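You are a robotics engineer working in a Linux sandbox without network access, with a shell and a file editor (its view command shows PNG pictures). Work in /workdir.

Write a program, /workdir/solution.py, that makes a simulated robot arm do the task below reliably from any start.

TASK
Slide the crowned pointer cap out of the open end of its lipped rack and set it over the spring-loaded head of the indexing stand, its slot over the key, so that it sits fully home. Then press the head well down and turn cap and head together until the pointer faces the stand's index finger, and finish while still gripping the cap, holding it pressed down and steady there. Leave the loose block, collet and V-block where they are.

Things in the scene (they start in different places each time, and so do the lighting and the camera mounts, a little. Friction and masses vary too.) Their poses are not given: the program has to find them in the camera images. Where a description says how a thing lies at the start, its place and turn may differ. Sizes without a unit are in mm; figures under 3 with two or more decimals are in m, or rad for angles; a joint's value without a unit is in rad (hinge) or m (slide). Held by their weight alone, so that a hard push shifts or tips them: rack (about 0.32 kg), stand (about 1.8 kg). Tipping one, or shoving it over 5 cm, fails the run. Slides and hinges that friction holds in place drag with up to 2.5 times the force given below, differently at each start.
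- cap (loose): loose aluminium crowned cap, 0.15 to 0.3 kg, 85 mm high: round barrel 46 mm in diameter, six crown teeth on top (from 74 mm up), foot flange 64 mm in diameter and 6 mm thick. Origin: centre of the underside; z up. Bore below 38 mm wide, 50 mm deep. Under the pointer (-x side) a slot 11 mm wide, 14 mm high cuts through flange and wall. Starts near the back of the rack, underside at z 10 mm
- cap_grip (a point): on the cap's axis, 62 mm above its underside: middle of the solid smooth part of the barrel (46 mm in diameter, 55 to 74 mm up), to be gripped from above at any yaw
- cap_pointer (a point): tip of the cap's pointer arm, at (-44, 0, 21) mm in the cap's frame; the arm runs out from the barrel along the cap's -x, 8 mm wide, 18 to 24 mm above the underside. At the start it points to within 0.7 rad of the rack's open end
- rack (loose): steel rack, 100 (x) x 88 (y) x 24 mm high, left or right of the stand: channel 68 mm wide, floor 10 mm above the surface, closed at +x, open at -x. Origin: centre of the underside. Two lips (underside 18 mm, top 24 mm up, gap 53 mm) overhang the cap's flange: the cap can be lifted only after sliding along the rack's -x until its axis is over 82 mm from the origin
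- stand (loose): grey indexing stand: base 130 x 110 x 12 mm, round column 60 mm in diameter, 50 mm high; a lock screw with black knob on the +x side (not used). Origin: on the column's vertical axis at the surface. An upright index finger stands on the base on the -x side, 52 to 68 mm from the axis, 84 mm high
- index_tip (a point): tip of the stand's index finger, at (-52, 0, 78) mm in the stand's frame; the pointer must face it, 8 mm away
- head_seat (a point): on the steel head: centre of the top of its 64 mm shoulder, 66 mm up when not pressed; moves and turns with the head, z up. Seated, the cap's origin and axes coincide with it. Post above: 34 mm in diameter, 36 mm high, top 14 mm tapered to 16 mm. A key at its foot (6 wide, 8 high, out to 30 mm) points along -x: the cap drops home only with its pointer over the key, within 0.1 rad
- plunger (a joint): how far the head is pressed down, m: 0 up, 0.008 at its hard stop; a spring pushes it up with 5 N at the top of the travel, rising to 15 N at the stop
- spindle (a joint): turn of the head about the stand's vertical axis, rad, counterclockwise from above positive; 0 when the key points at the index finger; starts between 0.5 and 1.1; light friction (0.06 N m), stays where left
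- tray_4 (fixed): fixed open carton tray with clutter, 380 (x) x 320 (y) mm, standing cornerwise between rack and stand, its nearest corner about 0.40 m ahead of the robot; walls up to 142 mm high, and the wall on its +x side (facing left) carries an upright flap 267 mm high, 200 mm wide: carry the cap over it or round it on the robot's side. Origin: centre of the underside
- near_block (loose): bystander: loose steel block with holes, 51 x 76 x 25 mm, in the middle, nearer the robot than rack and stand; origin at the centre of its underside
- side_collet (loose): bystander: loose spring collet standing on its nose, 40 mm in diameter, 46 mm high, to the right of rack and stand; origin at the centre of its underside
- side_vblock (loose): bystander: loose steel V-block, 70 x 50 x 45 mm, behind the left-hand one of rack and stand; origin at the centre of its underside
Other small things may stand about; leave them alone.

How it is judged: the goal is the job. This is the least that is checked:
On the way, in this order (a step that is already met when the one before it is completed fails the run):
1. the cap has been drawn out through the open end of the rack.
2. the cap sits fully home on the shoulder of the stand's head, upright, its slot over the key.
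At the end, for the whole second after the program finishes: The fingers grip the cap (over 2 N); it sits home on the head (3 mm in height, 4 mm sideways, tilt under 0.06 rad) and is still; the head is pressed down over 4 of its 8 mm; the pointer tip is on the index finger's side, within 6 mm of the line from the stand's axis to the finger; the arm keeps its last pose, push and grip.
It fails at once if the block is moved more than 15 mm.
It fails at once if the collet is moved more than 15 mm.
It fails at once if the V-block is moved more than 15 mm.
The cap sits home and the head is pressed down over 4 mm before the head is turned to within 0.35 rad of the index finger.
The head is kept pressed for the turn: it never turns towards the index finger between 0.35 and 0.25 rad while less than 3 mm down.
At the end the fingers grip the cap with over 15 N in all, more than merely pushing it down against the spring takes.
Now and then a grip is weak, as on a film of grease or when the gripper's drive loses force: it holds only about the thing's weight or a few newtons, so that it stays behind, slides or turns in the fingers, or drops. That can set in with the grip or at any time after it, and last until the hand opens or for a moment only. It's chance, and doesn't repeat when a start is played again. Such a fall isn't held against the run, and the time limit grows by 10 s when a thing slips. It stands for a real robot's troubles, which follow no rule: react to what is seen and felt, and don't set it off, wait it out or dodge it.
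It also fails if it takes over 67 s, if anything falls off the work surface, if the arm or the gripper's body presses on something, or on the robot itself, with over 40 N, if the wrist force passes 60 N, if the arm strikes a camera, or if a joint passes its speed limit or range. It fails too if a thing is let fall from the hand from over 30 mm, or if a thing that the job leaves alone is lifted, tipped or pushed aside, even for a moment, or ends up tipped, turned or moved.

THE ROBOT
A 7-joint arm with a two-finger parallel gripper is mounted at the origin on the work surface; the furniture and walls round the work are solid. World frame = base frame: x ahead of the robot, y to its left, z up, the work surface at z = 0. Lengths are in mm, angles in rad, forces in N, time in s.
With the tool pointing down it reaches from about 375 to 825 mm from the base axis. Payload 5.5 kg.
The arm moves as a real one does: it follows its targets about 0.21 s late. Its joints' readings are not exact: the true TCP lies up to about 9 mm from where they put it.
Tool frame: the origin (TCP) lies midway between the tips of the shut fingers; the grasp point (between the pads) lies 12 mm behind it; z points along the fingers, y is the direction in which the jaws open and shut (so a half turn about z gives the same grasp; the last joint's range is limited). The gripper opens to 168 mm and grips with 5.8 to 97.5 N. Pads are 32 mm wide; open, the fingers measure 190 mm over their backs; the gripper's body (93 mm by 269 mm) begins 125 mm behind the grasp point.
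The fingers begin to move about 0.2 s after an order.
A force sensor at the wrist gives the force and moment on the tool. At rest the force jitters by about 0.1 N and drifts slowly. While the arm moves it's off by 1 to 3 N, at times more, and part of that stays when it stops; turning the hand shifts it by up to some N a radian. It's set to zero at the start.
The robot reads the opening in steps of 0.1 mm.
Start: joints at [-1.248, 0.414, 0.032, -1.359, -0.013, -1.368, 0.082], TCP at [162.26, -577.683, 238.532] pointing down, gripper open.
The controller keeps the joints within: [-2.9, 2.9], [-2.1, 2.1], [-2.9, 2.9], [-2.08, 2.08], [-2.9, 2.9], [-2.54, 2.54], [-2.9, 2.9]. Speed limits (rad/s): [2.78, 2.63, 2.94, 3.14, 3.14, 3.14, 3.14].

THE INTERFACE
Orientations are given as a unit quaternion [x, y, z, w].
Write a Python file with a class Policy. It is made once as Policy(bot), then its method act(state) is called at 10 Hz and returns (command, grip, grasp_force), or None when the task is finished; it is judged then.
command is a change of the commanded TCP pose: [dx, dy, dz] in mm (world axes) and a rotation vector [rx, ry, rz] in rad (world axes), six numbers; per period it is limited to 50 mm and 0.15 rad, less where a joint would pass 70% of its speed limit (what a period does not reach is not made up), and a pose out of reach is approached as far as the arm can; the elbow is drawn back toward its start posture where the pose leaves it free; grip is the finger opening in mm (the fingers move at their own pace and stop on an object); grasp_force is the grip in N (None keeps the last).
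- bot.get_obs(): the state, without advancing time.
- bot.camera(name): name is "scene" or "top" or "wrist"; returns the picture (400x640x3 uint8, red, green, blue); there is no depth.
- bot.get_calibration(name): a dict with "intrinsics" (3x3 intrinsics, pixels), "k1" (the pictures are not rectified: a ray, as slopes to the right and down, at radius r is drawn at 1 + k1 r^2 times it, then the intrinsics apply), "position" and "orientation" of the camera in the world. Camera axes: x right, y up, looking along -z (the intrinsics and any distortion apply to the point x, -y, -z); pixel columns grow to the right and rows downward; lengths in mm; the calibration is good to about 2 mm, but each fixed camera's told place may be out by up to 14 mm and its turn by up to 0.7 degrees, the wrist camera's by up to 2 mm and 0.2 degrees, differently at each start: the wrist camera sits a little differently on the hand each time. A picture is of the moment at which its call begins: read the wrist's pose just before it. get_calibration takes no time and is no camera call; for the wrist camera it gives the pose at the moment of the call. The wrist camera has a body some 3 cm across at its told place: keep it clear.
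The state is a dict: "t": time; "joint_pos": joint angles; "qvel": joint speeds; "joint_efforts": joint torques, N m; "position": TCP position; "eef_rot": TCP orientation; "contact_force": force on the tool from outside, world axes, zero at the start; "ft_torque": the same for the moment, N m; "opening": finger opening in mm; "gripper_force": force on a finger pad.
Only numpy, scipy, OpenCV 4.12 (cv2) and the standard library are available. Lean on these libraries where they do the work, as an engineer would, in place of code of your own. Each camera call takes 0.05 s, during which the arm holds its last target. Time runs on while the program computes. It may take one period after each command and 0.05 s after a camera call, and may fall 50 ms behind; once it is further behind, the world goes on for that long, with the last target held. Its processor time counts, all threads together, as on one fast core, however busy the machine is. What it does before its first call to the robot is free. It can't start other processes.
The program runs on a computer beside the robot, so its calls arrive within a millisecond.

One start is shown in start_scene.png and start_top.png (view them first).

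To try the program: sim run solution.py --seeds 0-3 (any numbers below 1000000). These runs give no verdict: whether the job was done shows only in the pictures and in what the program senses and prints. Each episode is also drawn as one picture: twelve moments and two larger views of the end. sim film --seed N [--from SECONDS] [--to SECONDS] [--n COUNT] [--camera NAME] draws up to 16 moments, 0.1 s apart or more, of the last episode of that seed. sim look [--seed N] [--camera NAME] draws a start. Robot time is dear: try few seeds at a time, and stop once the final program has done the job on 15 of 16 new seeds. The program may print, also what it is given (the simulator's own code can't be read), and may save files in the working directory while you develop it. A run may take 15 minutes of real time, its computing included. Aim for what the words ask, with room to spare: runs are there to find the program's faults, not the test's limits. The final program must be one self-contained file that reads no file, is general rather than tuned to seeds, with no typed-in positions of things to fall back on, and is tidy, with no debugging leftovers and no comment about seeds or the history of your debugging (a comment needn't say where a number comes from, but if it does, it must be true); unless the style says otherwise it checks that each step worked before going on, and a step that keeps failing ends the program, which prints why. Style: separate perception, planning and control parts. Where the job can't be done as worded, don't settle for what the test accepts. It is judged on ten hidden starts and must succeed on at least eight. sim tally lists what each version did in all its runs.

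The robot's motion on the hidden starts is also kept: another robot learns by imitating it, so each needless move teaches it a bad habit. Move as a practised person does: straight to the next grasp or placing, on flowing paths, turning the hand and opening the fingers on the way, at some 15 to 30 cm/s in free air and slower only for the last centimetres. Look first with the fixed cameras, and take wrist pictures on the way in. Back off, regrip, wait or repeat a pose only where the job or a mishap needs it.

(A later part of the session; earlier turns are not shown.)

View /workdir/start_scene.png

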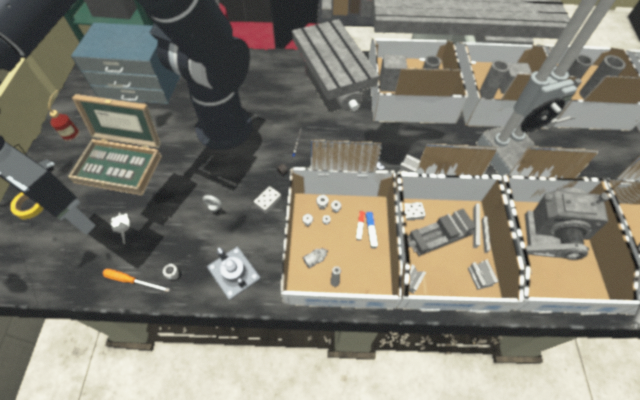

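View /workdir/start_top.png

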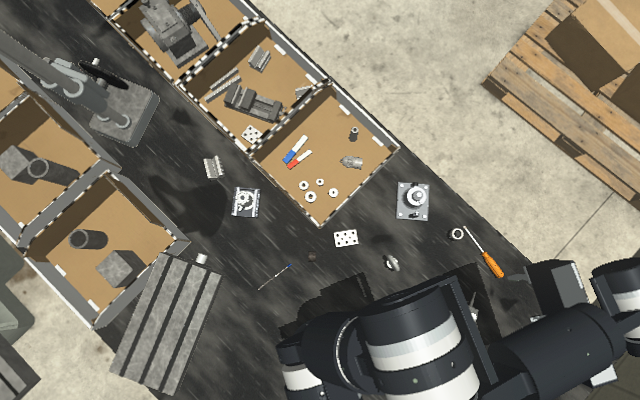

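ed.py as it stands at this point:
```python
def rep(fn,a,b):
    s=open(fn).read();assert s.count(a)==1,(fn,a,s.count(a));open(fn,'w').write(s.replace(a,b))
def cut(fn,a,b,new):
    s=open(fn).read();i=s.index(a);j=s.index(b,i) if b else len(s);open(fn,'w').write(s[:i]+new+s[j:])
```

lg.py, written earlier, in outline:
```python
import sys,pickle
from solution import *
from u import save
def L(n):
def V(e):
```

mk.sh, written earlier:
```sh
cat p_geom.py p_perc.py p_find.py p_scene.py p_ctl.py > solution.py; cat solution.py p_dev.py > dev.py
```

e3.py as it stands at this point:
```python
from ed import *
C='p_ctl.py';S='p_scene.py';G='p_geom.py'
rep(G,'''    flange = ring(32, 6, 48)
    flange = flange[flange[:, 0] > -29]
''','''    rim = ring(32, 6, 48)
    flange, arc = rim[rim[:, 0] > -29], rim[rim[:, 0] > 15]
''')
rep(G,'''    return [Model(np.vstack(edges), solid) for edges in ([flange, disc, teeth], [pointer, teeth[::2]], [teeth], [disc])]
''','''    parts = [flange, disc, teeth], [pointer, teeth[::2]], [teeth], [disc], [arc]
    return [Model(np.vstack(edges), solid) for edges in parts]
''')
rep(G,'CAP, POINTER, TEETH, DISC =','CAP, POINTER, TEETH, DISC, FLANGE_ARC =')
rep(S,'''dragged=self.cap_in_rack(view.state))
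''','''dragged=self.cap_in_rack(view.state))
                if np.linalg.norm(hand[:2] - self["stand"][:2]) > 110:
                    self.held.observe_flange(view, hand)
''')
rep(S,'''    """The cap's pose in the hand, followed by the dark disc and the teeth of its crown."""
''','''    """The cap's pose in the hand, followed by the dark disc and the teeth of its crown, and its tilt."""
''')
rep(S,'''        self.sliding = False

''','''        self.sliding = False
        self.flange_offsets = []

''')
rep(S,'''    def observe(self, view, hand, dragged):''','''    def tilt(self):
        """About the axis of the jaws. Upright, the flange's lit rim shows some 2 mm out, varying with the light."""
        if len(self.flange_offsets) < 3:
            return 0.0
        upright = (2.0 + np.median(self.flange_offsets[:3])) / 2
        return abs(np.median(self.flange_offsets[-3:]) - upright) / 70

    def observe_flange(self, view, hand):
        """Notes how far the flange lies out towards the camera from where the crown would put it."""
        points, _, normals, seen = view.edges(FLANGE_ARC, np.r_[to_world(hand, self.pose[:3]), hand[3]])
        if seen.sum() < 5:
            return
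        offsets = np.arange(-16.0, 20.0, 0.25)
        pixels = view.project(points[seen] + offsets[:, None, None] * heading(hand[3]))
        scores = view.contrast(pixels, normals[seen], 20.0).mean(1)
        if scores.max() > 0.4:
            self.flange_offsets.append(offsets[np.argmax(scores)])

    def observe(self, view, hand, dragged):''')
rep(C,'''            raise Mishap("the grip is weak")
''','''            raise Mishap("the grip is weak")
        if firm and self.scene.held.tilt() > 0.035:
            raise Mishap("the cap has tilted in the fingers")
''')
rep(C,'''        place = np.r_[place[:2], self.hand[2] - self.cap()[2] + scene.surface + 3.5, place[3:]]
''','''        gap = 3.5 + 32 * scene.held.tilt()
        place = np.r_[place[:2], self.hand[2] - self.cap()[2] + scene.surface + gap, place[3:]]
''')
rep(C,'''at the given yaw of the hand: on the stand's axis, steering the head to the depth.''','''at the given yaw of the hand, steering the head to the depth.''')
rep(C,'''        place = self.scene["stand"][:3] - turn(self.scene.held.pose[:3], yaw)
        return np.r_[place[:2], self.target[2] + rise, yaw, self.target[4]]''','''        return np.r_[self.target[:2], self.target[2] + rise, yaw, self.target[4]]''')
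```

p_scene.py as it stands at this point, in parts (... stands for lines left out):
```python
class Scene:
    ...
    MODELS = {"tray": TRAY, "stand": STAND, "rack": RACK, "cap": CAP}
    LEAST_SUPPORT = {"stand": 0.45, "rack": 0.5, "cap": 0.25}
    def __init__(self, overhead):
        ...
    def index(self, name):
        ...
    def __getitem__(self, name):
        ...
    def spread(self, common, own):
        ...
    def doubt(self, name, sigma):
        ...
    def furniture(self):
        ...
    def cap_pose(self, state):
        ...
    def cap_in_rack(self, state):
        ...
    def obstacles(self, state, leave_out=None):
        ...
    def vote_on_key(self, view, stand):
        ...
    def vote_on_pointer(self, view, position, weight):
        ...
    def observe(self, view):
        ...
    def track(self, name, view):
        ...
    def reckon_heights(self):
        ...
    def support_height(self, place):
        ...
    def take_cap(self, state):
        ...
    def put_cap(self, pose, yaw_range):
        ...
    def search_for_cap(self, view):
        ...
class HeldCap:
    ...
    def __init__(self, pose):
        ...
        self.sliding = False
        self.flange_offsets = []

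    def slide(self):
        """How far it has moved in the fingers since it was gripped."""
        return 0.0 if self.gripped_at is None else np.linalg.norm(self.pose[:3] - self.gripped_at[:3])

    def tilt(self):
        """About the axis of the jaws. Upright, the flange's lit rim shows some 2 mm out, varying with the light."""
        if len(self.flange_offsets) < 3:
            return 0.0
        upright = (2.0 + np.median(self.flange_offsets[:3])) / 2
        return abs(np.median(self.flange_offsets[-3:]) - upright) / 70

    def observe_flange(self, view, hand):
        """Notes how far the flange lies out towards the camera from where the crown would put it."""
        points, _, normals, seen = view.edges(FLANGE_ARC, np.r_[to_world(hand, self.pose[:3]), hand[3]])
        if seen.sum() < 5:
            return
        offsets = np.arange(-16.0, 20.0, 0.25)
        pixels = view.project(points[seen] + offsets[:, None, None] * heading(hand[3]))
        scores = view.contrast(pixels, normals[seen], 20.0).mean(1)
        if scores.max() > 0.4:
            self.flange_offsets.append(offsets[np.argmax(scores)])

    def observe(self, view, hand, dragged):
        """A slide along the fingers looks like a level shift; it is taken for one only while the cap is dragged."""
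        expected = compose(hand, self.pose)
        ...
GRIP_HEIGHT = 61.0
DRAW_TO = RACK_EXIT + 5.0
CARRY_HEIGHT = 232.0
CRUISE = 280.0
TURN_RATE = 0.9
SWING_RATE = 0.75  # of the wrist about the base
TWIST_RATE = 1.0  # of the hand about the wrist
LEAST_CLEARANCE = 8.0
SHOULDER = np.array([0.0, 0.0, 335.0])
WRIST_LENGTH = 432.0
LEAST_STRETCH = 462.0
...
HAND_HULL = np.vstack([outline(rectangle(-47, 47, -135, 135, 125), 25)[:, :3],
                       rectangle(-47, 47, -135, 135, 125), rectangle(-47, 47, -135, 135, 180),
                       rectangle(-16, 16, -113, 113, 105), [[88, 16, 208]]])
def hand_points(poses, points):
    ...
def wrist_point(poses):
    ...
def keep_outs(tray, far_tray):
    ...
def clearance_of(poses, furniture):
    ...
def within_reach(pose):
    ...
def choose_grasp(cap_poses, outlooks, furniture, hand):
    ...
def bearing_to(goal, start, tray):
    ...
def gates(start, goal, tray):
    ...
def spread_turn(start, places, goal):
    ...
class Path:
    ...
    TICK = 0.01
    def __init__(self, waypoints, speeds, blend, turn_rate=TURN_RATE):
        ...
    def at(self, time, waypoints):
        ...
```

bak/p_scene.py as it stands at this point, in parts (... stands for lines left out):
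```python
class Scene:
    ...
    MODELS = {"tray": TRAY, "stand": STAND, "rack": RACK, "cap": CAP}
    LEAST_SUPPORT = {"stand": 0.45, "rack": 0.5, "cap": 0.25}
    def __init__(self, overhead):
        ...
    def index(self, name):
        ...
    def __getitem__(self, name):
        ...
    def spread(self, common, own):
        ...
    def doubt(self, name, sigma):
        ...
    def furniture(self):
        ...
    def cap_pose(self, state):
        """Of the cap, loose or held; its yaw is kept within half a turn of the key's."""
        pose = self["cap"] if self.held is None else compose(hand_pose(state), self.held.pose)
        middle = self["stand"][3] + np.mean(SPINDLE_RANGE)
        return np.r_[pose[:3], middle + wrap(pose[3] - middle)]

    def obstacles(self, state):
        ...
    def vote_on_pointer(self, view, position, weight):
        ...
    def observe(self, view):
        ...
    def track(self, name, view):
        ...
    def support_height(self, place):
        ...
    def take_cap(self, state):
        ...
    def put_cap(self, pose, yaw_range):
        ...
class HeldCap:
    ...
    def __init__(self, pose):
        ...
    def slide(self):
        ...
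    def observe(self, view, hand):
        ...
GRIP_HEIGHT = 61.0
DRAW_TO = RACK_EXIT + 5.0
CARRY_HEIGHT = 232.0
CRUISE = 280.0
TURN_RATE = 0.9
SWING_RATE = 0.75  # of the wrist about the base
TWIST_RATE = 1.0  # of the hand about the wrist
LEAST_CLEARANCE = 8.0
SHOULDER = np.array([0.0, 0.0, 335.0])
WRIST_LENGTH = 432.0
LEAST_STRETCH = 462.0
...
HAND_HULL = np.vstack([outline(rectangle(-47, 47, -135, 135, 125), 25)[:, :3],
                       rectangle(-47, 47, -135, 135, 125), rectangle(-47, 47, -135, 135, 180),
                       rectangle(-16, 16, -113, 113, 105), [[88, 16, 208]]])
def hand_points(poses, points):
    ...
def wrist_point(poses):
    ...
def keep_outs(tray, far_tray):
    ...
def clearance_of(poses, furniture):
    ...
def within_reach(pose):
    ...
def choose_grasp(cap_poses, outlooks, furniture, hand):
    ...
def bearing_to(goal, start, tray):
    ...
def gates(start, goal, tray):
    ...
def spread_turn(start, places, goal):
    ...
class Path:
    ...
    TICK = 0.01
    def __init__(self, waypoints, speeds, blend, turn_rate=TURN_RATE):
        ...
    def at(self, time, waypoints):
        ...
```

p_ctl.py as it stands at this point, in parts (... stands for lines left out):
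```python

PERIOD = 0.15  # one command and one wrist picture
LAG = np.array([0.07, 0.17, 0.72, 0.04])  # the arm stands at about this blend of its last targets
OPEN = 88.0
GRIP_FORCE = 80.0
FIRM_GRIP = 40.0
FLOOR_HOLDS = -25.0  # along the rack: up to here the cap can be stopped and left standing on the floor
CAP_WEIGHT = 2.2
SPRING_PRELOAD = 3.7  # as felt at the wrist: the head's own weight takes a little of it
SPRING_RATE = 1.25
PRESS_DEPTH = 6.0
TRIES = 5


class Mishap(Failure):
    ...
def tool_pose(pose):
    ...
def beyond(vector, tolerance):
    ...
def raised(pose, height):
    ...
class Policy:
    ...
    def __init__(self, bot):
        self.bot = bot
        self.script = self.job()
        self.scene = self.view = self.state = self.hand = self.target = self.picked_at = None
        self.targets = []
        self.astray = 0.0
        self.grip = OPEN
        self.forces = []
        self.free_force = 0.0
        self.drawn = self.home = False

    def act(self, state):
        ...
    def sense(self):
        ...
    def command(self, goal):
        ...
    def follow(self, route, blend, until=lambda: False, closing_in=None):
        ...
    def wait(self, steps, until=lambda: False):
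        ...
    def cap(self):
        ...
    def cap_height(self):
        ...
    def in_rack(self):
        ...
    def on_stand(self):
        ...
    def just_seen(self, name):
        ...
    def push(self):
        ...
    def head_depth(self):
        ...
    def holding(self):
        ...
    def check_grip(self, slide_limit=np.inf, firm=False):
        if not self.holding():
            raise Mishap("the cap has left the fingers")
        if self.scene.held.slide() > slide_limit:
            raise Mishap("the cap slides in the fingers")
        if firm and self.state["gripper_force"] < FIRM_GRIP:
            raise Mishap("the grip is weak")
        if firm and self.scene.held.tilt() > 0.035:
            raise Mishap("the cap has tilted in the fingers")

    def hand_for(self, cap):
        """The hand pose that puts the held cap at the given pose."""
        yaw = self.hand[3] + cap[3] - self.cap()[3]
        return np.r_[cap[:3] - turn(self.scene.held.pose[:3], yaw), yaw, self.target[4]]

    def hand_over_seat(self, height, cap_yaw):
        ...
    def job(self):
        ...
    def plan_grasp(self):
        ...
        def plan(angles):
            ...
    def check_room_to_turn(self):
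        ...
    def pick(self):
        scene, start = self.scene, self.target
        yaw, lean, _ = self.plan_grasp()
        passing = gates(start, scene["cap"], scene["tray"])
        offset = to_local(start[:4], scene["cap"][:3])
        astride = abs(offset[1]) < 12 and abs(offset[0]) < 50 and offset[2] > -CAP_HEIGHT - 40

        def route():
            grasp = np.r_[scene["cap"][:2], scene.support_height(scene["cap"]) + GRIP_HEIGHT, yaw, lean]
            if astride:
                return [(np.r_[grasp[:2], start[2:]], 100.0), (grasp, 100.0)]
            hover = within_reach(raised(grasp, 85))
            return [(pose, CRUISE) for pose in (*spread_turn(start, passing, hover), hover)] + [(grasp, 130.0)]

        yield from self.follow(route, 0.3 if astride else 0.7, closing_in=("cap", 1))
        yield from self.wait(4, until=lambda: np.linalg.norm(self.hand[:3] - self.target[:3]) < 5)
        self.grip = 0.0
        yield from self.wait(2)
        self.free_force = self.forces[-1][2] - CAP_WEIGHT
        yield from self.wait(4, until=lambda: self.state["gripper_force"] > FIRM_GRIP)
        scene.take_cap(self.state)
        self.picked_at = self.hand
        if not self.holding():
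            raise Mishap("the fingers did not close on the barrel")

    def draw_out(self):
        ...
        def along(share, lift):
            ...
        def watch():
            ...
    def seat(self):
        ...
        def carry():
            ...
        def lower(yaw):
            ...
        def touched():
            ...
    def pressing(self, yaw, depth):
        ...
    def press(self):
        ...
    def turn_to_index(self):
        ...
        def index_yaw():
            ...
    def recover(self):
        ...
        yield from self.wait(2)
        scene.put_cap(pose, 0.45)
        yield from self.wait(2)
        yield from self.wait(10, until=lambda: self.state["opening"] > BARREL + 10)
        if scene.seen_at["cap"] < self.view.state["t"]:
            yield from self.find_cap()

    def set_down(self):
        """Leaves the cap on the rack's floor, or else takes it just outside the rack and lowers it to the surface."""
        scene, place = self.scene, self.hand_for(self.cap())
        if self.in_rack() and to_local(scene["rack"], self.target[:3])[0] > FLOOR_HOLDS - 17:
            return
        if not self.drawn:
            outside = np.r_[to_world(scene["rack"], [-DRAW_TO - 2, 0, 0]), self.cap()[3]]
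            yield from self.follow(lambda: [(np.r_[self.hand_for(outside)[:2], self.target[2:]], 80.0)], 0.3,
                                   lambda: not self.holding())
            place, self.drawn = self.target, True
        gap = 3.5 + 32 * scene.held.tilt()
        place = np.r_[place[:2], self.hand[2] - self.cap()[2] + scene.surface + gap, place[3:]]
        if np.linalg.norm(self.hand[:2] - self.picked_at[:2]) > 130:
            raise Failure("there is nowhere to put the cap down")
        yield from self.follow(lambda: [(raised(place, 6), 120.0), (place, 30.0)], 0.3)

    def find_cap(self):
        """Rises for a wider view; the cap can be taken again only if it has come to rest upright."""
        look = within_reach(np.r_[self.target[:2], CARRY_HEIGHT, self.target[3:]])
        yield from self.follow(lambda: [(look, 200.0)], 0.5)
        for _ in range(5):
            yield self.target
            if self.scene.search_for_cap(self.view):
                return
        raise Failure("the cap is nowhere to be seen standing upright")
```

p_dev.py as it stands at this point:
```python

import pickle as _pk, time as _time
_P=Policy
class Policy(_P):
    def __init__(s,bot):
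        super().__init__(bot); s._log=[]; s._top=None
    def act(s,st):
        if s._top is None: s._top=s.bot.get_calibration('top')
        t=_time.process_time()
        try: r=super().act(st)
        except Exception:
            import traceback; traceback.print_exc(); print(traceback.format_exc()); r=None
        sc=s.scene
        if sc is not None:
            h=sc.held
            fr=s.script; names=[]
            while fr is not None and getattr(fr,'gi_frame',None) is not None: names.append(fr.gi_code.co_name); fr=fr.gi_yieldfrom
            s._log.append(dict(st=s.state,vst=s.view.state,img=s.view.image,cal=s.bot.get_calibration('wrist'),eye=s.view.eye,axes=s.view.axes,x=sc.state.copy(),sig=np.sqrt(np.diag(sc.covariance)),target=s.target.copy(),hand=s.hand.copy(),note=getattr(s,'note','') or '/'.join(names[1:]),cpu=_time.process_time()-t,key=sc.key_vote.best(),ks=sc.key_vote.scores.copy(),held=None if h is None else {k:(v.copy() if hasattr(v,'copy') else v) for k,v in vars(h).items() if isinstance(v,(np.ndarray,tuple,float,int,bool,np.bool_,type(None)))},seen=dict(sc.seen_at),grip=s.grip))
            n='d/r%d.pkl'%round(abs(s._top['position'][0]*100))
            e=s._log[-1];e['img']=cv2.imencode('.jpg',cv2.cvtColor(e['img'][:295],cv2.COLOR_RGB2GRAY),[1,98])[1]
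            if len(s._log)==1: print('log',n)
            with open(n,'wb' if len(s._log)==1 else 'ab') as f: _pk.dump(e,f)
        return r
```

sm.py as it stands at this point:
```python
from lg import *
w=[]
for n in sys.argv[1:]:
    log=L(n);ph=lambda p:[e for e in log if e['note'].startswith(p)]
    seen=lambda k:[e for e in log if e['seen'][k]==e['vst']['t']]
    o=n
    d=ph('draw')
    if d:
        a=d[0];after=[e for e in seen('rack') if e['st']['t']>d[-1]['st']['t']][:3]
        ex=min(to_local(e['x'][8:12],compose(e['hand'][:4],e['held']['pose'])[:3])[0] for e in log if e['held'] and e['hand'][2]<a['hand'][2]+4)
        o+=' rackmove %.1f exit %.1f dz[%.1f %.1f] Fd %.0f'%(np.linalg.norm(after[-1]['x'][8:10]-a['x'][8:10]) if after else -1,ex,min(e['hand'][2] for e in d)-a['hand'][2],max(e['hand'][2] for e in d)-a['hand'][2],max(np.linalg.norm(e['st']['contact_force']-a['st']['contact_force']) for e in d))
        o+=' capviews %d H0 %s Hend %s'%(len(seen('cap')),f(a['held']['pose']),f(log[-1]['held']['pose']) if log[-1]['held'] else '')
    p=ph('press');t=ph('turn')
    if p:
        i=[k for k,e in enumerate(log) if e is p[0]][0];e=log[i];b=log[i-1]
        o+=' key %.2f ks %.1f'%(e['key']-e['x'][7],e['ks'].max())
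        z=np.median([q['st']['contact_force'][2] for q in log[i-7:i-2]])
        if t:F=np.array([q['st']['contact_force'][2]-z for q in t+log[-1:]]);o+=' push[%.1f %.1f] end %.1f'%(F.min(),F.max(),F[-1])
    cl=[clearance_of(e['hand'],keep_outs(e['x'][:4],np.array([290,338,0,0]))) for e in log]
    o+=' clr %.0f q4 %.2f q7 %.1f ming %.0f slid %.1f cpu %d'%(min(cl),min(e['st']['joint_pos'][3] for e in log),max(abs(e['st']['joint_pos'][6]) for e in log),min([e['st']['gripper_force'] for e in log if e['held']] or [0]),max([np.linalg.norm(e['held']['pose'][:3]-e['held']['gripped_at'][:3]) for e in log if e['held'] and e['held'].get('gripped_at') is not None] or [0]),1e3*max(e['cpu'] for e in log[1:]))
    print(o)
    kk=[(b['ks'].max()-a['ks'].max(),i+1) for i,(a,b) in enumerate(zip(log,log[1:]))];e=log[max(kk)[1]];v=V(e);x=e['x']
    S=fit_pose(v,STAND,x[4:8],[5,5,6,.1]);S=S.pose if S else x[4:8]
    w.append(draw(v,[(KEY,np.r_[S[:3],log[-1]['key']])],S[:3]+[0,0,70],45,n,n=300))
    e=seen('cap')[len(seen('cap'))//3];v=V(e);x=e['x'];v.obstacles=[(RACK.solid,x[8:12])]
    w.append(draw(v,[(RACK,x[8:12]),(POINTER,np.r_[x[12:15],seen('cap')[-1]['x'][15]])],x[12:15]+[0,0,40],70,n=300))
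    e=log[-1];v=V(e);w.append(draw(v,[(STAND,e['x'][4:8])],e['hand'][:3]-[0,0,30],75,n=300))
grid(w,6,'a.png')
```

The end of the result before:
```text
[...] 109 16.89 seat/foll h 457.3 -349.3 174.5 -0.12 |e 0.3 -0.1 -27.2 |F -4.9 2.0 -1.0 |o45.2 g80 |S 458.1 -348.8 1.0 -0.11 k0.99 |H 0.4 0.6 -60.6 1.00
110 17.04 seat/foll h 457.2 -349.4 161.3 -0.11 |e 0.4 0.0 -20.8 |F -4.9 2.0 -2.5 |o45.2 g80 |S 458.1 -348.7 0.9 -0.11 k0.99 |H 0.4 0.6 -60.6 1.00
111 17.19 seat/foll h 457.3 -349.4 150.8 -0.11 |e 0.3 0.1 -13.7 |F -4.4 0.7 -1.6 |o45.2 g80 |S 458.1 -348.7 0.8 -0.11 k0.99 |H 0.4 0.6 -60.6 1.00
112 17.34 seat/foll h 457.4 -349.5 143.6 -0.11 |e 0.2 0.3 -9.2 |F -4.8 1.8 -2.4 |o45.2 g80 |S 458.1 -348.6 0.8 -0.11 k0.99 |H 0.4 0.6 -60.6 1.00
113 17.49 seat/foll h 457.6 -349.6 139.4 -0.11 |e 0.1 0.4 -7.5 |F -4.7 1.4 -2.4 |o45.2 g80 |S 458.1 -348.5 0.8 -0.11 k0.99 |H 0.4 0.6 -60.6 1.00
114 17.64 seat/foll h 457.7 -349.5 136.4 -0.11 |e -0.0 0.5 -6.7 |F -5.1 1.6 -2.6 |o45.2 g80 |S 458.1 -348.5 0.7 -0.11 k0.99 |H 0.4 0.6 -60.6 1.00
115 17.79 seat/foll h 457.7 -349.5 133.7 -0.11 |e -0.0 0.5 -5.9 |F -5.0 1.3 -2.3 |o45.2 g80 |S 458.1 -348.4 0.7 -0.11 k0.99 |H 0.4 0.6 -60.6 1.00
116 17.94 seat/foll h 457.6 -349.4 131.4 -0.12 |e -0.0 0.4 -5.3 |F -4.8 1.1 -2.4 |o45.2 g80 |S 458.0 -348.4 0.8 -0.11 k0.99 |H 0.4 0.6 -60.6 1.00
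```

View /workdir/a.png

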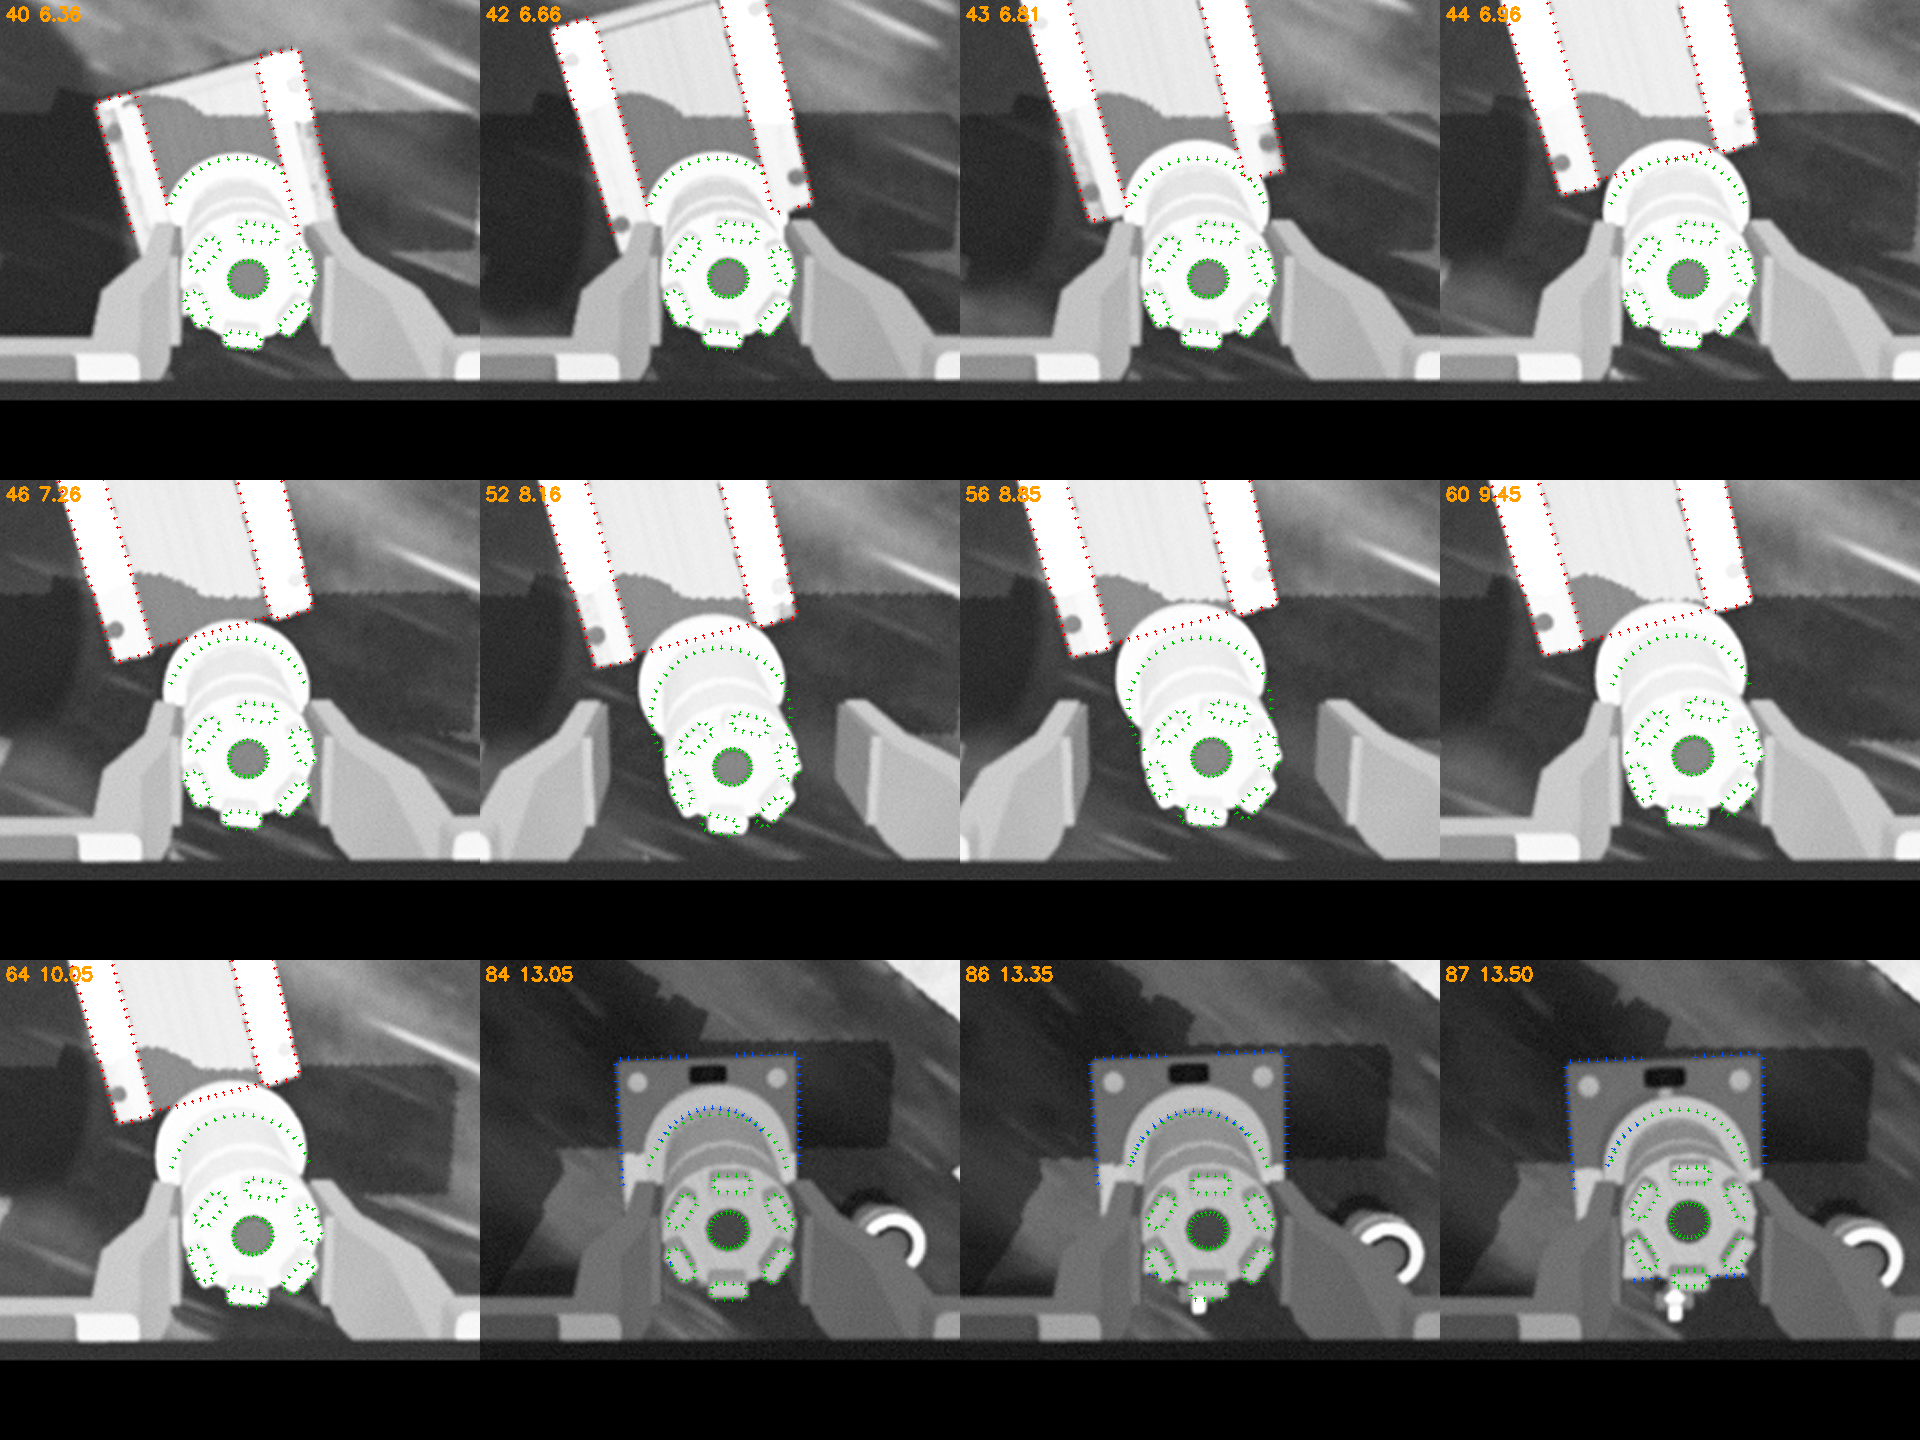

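```bash
cd /workdir; cat > e4.py <<'E'
from ed import *
C='p_ctl.py';S='p_scene.py'
cut(S,'    def tilt(self):','    def observe_flange','''    def tilt(self):
        """About the axis of the jaws, positive with the foot towards the camera; zero if too slight to be sure.

        Even upright, the flange's lit rim shows some 2 mm out, more or less with the light.
        """
        if len(self.flange_offsets) < 3:
            return 0.0
        upright = np.clip(1.0 + np.median(self.flange_offsets[:3]) / 2, 1.0, 3.0)
        tilt = (np.median(self.flange_offsets[-3:]) - upright) / 70
        return tilt if abs(tilt) > 0.035 else 0.0

    def foot(self):
        """The pose of the bore's mouth, at the height of the flange's lowest point."""
        return self.pose + [65 * self.tilt(), 0, -32 * abs(self.tilt()), 0]

''')
rep(S,'compose(hand_pose(state), self.held.pose)','compose(hand_pose(state), self.held.foot())')
rep(C,'turn(self.scene.held.pose[:3], yaw), yaw','turn(self.scene.held.foot()[:3], yaw), yaw')
rep(C,'''        if firm and self.scene.held.tilt() > 0.035:
            raise Mishap("the cap has tilted''','''        if firm and abs(self.scene.held.tilt()) > (0.0 if self.home else TILT_OVER_POST):
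            raise Mishap("the cap has tilted''')
rep(C,'''CAP_WEIGHT = 2.2
''','''TILT_OVER_POST = 0.15  # the bore still goes over the post at this tilt
CAP_WEIGHT = 2.2
''')
rep(C,'self.target = self.picked_at = None','self.target = self.refuge = None')
rep(C,'''        self.picked_at = self.hand
''','''        self.refuge = to_world(scene["rack"], [-DRAW_TO - 3, 0, 0]) if self.in_rack() else self.cap()[:3]
''')
cut(C,'    def set_down(self):','    def find_cap','''    def set_down(self):
        """Leaves the cap on the rack's floor, or else lowers it just outside the rack or where it was picked up."""
        scene = self.scene
        if self.in_rack() and to_local(scene["rack"], self.target[:3])[0] > FLOOR_HOLDS - 17:
            return
        if np.linalg.norm(self.hand[:2] - self.refuge[:2]) > 80:
            raise Failure("there is nowhere to put the cap down")
        place = self.hand_for(np.r_[self.refuge[:2], scene.support_height(self.refuge) + 3.5, self.cap()[3]])
        if not self.drawn:
            outside = np.r_[place[:2], self.target[2:]]
            if (yield from self.follow(lambda: [(outside, 80.0)], 0.3, lambda: not self.holding())):
                return
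            self.drawn = True
        above = np.r_[place[:2], max(place[2], min(place[2] + 6, self.hand[2])), place[3:]]
        yield from self.follow(lambda: [(above, 120.0), (place, 30.0)], 0.5)

''')
E
python3 e4.py; sed -i 's/seen=dict(sc.seen_at)/far=sc.far_tray,seen=dict(sc.seen_at)/' p_dev.py; sed -i "s/np.array(\[290,338,0,0\])/e.get('far',np.array([290,338,0,0]))/" sm.py; sh mk.sh
python3 - <<'E'
import sys;sys.argv=['x']
from lg import *
log=L(32827)
for i,e in enumerate(log):
    c=[clearance_of(e['hand'],[k]) for k in keep_outs(e['x'][:4],np.array([290,338,0,0]))]
    if min(c)<20:print(i,e['note'],f(e['hand']),np.round(c),f(e['st']['contact_force']))
E
python3 lg.py 33589 13 21 | cut -c1-170; python3 lg.py 32986 9.5 14 | cut -c1-170
```

```text
42 draw_out/follow 400.1 346.5 74.4 -0.62 0.0 [147.  15.  48.] 0.1 0.1 -1.1
43 draw_out/follow 384.5 345.4 74.7 -0.62 0.0 [157.   5.  40.] 0.6 0.5 -0.9
44 draw_out/follow 368.5 344.0 74.3 -0.62 0.0 [167.   2.  31.] -0.1 1.0 -1.9
45 draw_out/follow 352.5 342.7 74.1 -0.62 0.0 [177.  12.  28.] 0.7 -1.0 -2.4
84 13.07 press h 470.4 313.3 124.8 2.39 |e 0.6 0.9 -2.2 |F 1.1 -1.7 5.1 |o45.3 g70 |S 470.3 314.0 5.2 0.05 k0.69 |H 0.3 0.5 -61.6 -1.65
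85 13.22 press h 470.5 313.4 123.8 2.39 |e 0.6 0.8 -1.7 |F 1.0 -1.8 5.8 |o45.3 g70 |S 470.3 314.0 5.1 0.05 k0.69 |H 0.3 0.5 -61.6 -1.65
86 13.37 press h 470.5 313.4 123.1 2.39 |e 0.5 0.8 -1.4 |F 1.0 -2.0 5.8 |o45.3 g70 |S 470.3 314.0 5.1 0.05 k0.69 |H 0.3 0.5 -61.6 -1.65
87 13.52 press h 470.5 313.4 122.5 2.39 |e 0.5 0.8 -1.3 |F 1.0 -1.7 5.9 |o45.3 g70 |S 470.3 314.0 5.0 0.05 k0.69 |H 0.3 0.5 -61.6 -1.65
88 13.67 press h 470.6 313.4 122.0 2.39 |e 0.5 0.8 -1.3 |F 0.8 -1.6 5.9 |o45.3 g70 |S 470.3 314.0 4.9 0.05 k0.69 |H 0.3 0.5 -61.6 -1.65
89 13.82 press h 470.6 313.5 121.6 2.39 |e 0.5 0.8 -1.3 |F 1.3 -1.8 5.8 |o45.3 g70 |S 470.3 314.0 4.8 0.05 k0.69 |H 0.3 0.5 -61.6 -1.65
90 13.97 press h 470.6 313.5 121.2 2.39 |e 0.5 0.8 -1.3 |F 1.0 -1.8 5.9 |o45.3 g70 |S 470.3 314.0 4.8 0.05 k0.69 |H 0.2 0.5 -61.6 -1.66
91 14.12 press h 470.6 313.5 120.7 2.39 |e 0.5 0.7 -1.3 |F 1.0 -1.5 6.0 |o45.3 g70 |S 470.3 314.0 4.7 0.05 k0.69 |H 0.2 0.5 -61.6 -1.66
92 14.27 press h 470.6 313.5 120.3 2.39 |e 0.4 0.7 -1.2 |F 1.1 -1.9 6.4 |o45.3 g70 |S 470.3 314.0 4.7 0.05 k0.69 |H 0.2 0.5 -61.6 -1.66
93 14.42 press h 470.6 313.5 119.9 2.39 |e 0.4 0.7 -1.2 |F 1.2 -1.6 6.3 |o45.3 g70 |S 470.2 314.0 4.6 0.05 k0.69 |H 0.2 0.5 -61.6 -1.67
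94 14.57 press h 470.6 313.5 119.5 2.39 |e 0.4 0.7 -1.2 |F 1.2 -1.6 6.4 |o45.3 g70 |S 470.2 314.0 4.6 0.05 k0.69 |H 0.1 0.5 -61.6 -1.67
95 14.72 press h 470.6 313.5 119.1 2.39 |e 0.4 0.7 -1.2 |F 1.3 -1.3 6.3 |o45.3 g70 |S 470.2 314.0 4.6 0.05 k0.69 |H 0.1 0.5 -61.6 -1.67
96 14.87 press h 470.6 313.5 118.8 2.39 |e 0.4 0.7 -2.1 |F 1.2 -1.4 6.4 |o45.3 g70 |S 470.2 314.0 4.5 0.05 k0.69 |H -0.0 0.3 -58.6 -1.66 SL
97 15.02 press h 470.7 313.5 118.3 2.39 |e 0.4 0.7 -2.0 |F 1.1 -1.7 6.5 |o45.3 g70 |S 470.2 314.0 4.5 0.05 k0.69 |H 0.0 0.3 -59.1 -1.67
98 15.17 recover h 470.7 313.5 117.4 2.39 |e 0.0 0.0 3.6 |F 0.9 -1.6 6.5 |o45.3 g70 |S 470.2 314.0 4.5 0.05 k0.69 |H -0.0 0.3 -59.1 -1.67
99 15.32 recover/w h 470.8 313.6 117.2 2.39 |e -0.1 -0.1 3.7 |F 0.3 -2.3 6.5 |o45.3 g70 |S 470.2 314.0 4.4 0.05 k0.69 |H -0.0 0.3 -59.1 -1.67
100 15.47 recover/w h 471.8 314.3 118.5 2.39 |e -1.1 -0.8 2.5 |F 0.6 -1.9 4.2 |o45.3 g70 |S 470.2 314.0 4.4 0.05 k0.69 |H -0.1 0.2 -59.1 -1.67
101 15.62 recover/w h 471.0 313.7 119.4 2.39 |e -0.4 -0.2 1.6 |F 1.9 -1.3 -0.2 |o58.9 g0 |S 470.2 314.0 4.4 0.05 k0.69
102 15.77 recover/w h 470.7 313.4 120.2 2.39 |e -0.1 0.1 0.7 |F 1.3 -1.4 -0.1 |o85.1 g0 |S 470.2 313.9 4.4 0.05 k0.69 |C 472.0 313.6 62.5 0.74
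103 15.92 pick/foll h 470.8 313.4 121.0 2.39 |e 0.5 0.2 0.4 |F 1.4 -1.1 -0.2 |o87.8 g0 |S 470.2 313.9 4.4 0.05 k0.69 |C 472.0 313.6 62.5 0.97
104 16.15 pick/foll h 470.9 313.4 121.9 2.40 |e 1.1 0.2 1.5 |F 1.3 -1.5 -0.1 |o88.0 g0 |S 470.2 313.9 4.4 0.05 k0.69 |C 472.0 313.6 62.5 0.97
105 16.30 pick/foll h 471.5 313.4 122.9 2.41 |e 0.6 0.2 0.7 |F 1.2 -1.5 0.1 |o88.0 g0 |S 470.2 313.9 4.4 0.05 k0.69 |C 472.1 313.6 62.5 0.97
106 16.45 pick/wait h 472.0 313.8 124.0 2.43 |e 0.0 -0.1 -0.5 |F 1.6 -1.1 0.0 |o88.0 g0 |S 470.3 313.9 4.4 0.05 k0.69 |C 472.1 313.6 62.5 0.97
107 16.60 pick/wait h 472.4 313.5 124.7 2.43 |e -0.4 0.2 -1.2 |F 1.8 -0.9 -0.0 |o88.0 g0 |S 470.3 313.8 4.4 0.05 k0.69 |C 472.0 313.6 62.5 0.97
108 16.75 pick/wait h 472.4 313.3 124.6 2.44 |e -0.3 0.3 -1.1 |F 1.7 -1.1 -0.4 |o74.5 g0 |S 470.3 313.8 4.4 0.05 k0.69 |C 472.0 313.6 62.5 0.98
109 16.90 press h 472.1 313.4 124.2 2.44 |e -0.1 0.2 -2.4 |F 1.3 -0.9 0.4 |o45.3 g80 |S 470.3 313.8 4.4 0.05 k0.69 |C 472.0 313.6 62.5 0.97 |H 0.3 -0.1 -61.6 -1.46
110 17.05 press h 472.1 313.3 124.0 2.44 |e -0.0 0.3 -3.9 |F 1.7 -0.7 1.6 |o45.3 g80 |S 470.3 313.8 4.4 0.05 k0.69 |H 0.2 0.4 -61.6 -1.59
111 17.20 press h 471.3 312.7 122.8 2.44 |e 0.7 0.9 -3.6 |F 2.6 -0.7 3.2 |o45.3 g80 |S 470.3 313.8 4.4 0.05 k0.69 |H 0.3 0.4 -61.6 -1.65
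112 17.35 press h 471.3 312.6 121.3 2.44 |e 0.8 1.0 -2.7 |F 0.5 -2.0 5.4 |o45.3 g80 |S 470.3 313.8 4.4 0.05 k0.69 |H 0.3 0.4 -61.6 -1.66
113 17.50 press h 471.6 312.8 120.3 2.44 |e 0.5 0.8 -1.9 |F 0.5 -1.7 6.4 |o45.3 g80 |S 470.2 313.8 4.4 0.05 k0.69 |H 0.3 0.4 -61.6 -1.67
114 17.65 turn_to_i h 471.6 312.8 119.6 2.44 |e 0.5 0.8 -1.5 |F 1.4 -1.3 7.3 |o45.3 g80 |S 470.2 313.8 4.4 0.05 k0.69 |H 0.3 0.4 -61.6 -1.67
115 17.80 turn_to_i h 471.5 312.8 119.1 2.44 |e 0.5 0.8 -1.1 |F 2.2 -0.5 8.0 |o45.3 g80 |S 470.2 313.8 4.4 0.05 k0.69 |H 0.3 0.4 -61.6 -1.68
116 17.95 turn_to_i h 471.5 312.8 118.9 2.43 |e 0.6 0.8 -1.0 |F 1.9 -1.2 8.5 |o45.3 g80 |S 470.2 313.8 4.4 0.05 k0.69 |H 0.3 0.4 -61.6 -1.69
117 18.10 turn_to_i h 471.6 312.6 118.8 2.39 |e 0.4 1.0 -0.9 |F 3.8 -2.6 8.1 |o45.3 g80 |S 470.2 313.8 4.4 0.05 k0.69 |H 0.3 0.4 -61.6 -1.69
118 18.25 turn_to_i h 472.1 312.2 118.8 2.31 |e -0.1 1.4 -1.1 |F 3.5 -4.1 7.5 |o45.3 g80 |S 470.2 313.8 4.4 0.05 k0.69 |H 0.3 0.4 -61.6 -1.69
119 18.40 turn_to_i h 472.3 312.1 118.5 2.21 |e -0.2 1.5 -0.9 |F 2.1 -6.5 7.9 |o45.3 g80 |S 470.3 313.8 4.3 0.05 k0.69 |H 0.3 0.4 -61.6 -1.70
120 18.55 turn_to_i h 472.2 312.2 118.3 2.10 |e -0.2 1.4 -0.6 |F 1.7 -6.5 9.2 |o45.3 g80 |S 470.4 314.0 4.3 0.05 k0.69 |H 0.3 0.3 -61.6 -1.70
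121 18.70 turn_to_i h 472.4 312.3 118.1 1.99 |e -0.4 1.4 -0.3 |F 0.2 -6.6 9.2 |o45.3 g80 |S 470.5 314.1 4.2 0.05 k0.69 |H 0.3 0.4 -61.6 -1.71
122 18.85 turn_to_i h 472.7 312.6 118.1 1.90 |e -0.7 1.0 -0.3 |F -0.2 -6.6 8.7 |o45.3 g80 |S 470.6 314.4 4.2 0.05 k0.69 |H 0.4 0.4 -61.6 -1.71
123 19.00 turn_to_i h 473.1 312.8 118.2 1.82 |e -1.0 0.9 -0.3 |F -0.4 -6.1 9.0 |o45.3 g80 |S 470.8 314.7 4.1 0.05 k0.69 |H 0.4 0.4 -61.6 -1.72
124 19.15 turn_to_i h 473.1 312.8 118.1 1.78 |e -1.1 0.8 -0.2 |F -0.2 -7.1 8.8 |o45.3 g80 |S 470.9 314.9 4.1 0.05 k0.69 |H 0.4 0.4 -61.6 -1.73
125 19.30 turn_to_i h 473.1 312.8 118.1 1.77 |e -1.1 0.8 -0.2 |F -0.4 -7.4 9.1 |o45.3 g80 |S 471.0 315.0 4.0 0.05 k0.69 |H 0.4 0.4 -61.6 -1.73
126 19.45  h 473.1 312.8 118.1 1.77 |e -1.1 0.8 -0.2 |F -0.3 -7.2 9.0 |o45.3 g80 |S 471.0 315.1 4.0 0.05 k0.69 |H 0.4 0.4 -61.6 -1.74
61 9.53 seat/foll h 515.0 262.1 148.2 -0.84 |e -0.2 0.4 -14.0 |F -0.4 1.3 -2.7 |o45.2 g80 |S 515.0 261.8 -0.7 0.42 k0.72 |H 0.7 -0.2 -61.1 1.97
62 9.68 seat/foll h 515.0 262.1 140.5 -0.84 |e -0.3 0.4 -9.0 |F -0.2 0.6 -3.4 |o45.2 g80 |S 514.8 261.9 -0.9 0.42 k0.72 |H 0.7 -0.2 -61.1 1.97
63 9.82 seat/foll h 515.4 262.0 136.3 -0.83 |e -0.9 0.6 -7.2 |F -2.6 2.3 -2.3 |o45.2 g80 |S 514.8 261.9 -1.0 0.42 k0.72 |H 0.7 -0.2 -61.1 1.97
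64 9.97 seat/foll h 515.3 262.1 133.2 -0.84 |e -0.8 0.4 -6.3 |F -1.4 2.0 -2.4 |o45.2 g80 |S 514.7 261.9 -1.0 0.42 k0.72 |H 0.7 -0.2 -61.1 1.97
65 10.12 seat/foll h 515.1 262.1 130.4 -0.84 |e -0.7 0.5 -5.4 |F -0.6 1.5 -2.3 |o45.2 g80 |S 514.7 261.9 -1.1 0.42 k0.72 |H 0.7 -0.2 -61.1 1.97
66 10.28 seat/foll h 514.9 262.1 128.1 -0.84 |e -0.5 0.5 -4.8 |F -0.2 0.6 -2.4 |o45.2 g80 |S 514.6 261.9 -1.1 0.42 k0.72 |H 0.7 -0.2 -61.1 1.97
67 10.43 seat/foll h 514.6 262.1 126.0 -0.83 |e -0.3 0.5 -4.5 |F -0.1 0.7 -2.3 |o45.2 g80 |S 514.6 261.9 -1.1 0.42 k0.72 |H 0.7 -0.2 -61.1 1.97
68 10.57 recover h 514.5 262.1 124.1 -0.83 |e 0.0 0.0 0.5 |F 0.1 0.7 1.7 |o45.2 g80 |S 514.6 261.9 -1.1 0.42 k0.72 |H 0.7 -0.2 -61.1 1.97
69 10.81 recover/w h 513.9 261.9 122.3 -0.83 |e 0.6 0.2 2.4 |F 0.8 1.3 3.8 |o45.2 g80 |S 514.6 261.9 -1.2 0.42 k0.72 |H 0.7 -0.2 -61.1 1.97
70 10.96 recover/w h 513.8 261.8 122.9 -0.83 |e 0.7 0.3 1.8 |F -1.0 0.7 2.6 |o45.2 g80 |S 514.5 261.9 -1.2 0.42 k0.72 |H 0.7 -0.2 -61.1 1.97
71 11.11 recover/w h 514.8 262.2 124.5 -0.83 |e -0.3 -0.1 0.2 |F 0.0 1.2 0.5 |o58.7 g0 |S 514.5 261.9 -1.2 0.42 k0.72
72 11.26 recover/w h 514.7 262.2 125.3 -0.83 |e -0.2 -0.1 -0.6 |F 0.1 1.0 0.5 |o85.1 g0 |S 514.5 261.9 -1.2 0.42 k0.72 |C 514.9 261.0 63.6 1.15
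73 11.41 pick/foll h 514.6 262.0 125.2 -0.83 |e 0.1 -0.4 -0.5 |F 0.1 0.9 0.4 |o87.8 g0 |S 514.5 261.9 -1.2 0.42 k0.72 |C 514.9 260.9 63.6 1.15
74 11.64 pick/foll h 514.4 261.7 125.1 -0.83 |e 0.5 -0.7 -0.4 |F -0.0 0.8 0.2 |o88.0 g0 |S 514.5 261.9 -1.2 0.42 k0.72 |C 514.9 260.9 63.6 1.15
75 11.79 pick/foll h 514.6 261.2 124.9 -0.81 |e 0.3 -0.2 -0.3 |F 0.6 0.7 -0.2 |o88.0 g0 |S 514.4 261.9 -1.2 0.42 k0.72 |C 514.9 260.9 63.6 1.15
76 11.94 pick/foll h 513.7 261.2 123.2 -0.73 |e 1.2 -0.3 1.4 |F 0.5 1.1 -0.5 |o88.0 g0 |S 514.4 261.9 -1.2 0.42 k0.72 |C 514.8 260.9 63.6 1.15
77 12.09 pick/foll h 513.3 260.5 123.4 -0.62 |e 1.5 0.3 1.2 |F -0.1 1.1 0.3 |o88.0 g0 |S 514.7 262.0 -1.1 0.42 k0.72 |C 514.7 260.8 63.6 1.15
78 12.24 pick/wait h 513.2 260.1 124.0 -0.51 |e 1.6 0.7 0.6 |F -0.7 0.7 -0.2 |o88.0 g0 |S 514.2 261.8 -1.1 0.42 k0.72 |C 514.5 260.6 63.6 1.15
79 12.39 pick/wait h 514.1 260.1 124.6 -0.46 |e 0.7 0.7 -0.0 |F 0.1 1.1 -0.1 |o88.0 g0 |S 514.4 261.9 -1.0 0.42 k0.72 |C 514.4 260.6 63.6 1.15
80 12.54 pick/wait h 514.5 261.5 124.3 -0.44 |e 0.3 -0.7 0.3 |F -0.0 1.4 0.1 |o74.5 g0 |S 514.2 261.8 -1.0 0.42 k0.72 |C 514.3 260.5 63.7 1.15
81 12.69 press h 515.2 259.7 124.5 -0.44 |e -0.4 1.1 -1.7 |F 0.9 1.8 -1.0 |o45.3 g80 |S 514.0 261.7 -1.0 0.42 k0.72 |C 514.3 260.4 63.7 1.15 |H -1.1 0.2 -60.9 1.59
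82 12.84 press h 514.7 259.6 124.7 -0.44 |e 0.1 1.3 -3.7 |F 0.2 1.1 -2.4 |o45.3 g80 |S 513.9 261.6 -1.0 0.42 k0.72 |H -1.0 -0.1 -60.9 1.58
83 12.99 press h 514.8 260.4 124.9 -0.44 |e 0.0 0.4 -5.6 |F 0.2 1.1 -2.2 |o45.3 g80 |S 513.9 261.6 -0.9 0.42 k0.72 |H -1.0 -0.1 -60.9 1.58
84 13.14 press h 514.9 260.5 123.2 -0.44 |e -0.1 0.3 -4.8 |F 0.8 1.8 2.6 |o45.3 g80 |S 513.8 261.6 -0.9 0.42 k0.72 |H -1.0 -0.1 -60.9 1.58
85 13.29 press h 514.5 260.3 120.4 -0.44 |e 0.3 0.6 -2.2 |F 1.6 2.2 5.5 |o45.3 g80 |S 513.8 261.5 -0.9 0.42 k0.72 |H -1.0 -0.1 -60.9 1.58
86 13.44 press h 514.6 260.3 119.2 -0.44 |e 0.2 0.6 -1.1 |F 1.3 2.3 7.1 |o45.3 g80 |S 513.8 261.5 -0.9 0.42 k0.72 |H -1.0 -0.2 -60.9 1.58
87 13.59 press h 514.6 260.3 118.8 -0.44 |e 0.2 0.6 -0.9 |F 0.9 2.1 7.5 |o45.3 g80 |S 513.8 261.5 -0.9 0.42 k0.72 |H -1.0 -0.2 -60.9 1.58
88 13.74 turn_to_i h 514.6 260.3 118.7 -0.44 |e 0.2 0.6 -1.1 |F 0.8 1.9 7.9 |o45.3 g80 |S 513.7 261.5 -0.9 0.42 k0.72 |H -1.0 -0.2 -60.9 1.58
89 13.89 turn_to_i h 514.6 260.3 118.5 -0.44 |e 0.2 0.6 -1.1 |F 0.6 2.1 8.2 |o45.3 g80 |S 513.7 261.5 -0.9 0.42 k0.72 |H -1.0 -0.2 -60.9 1.58
```

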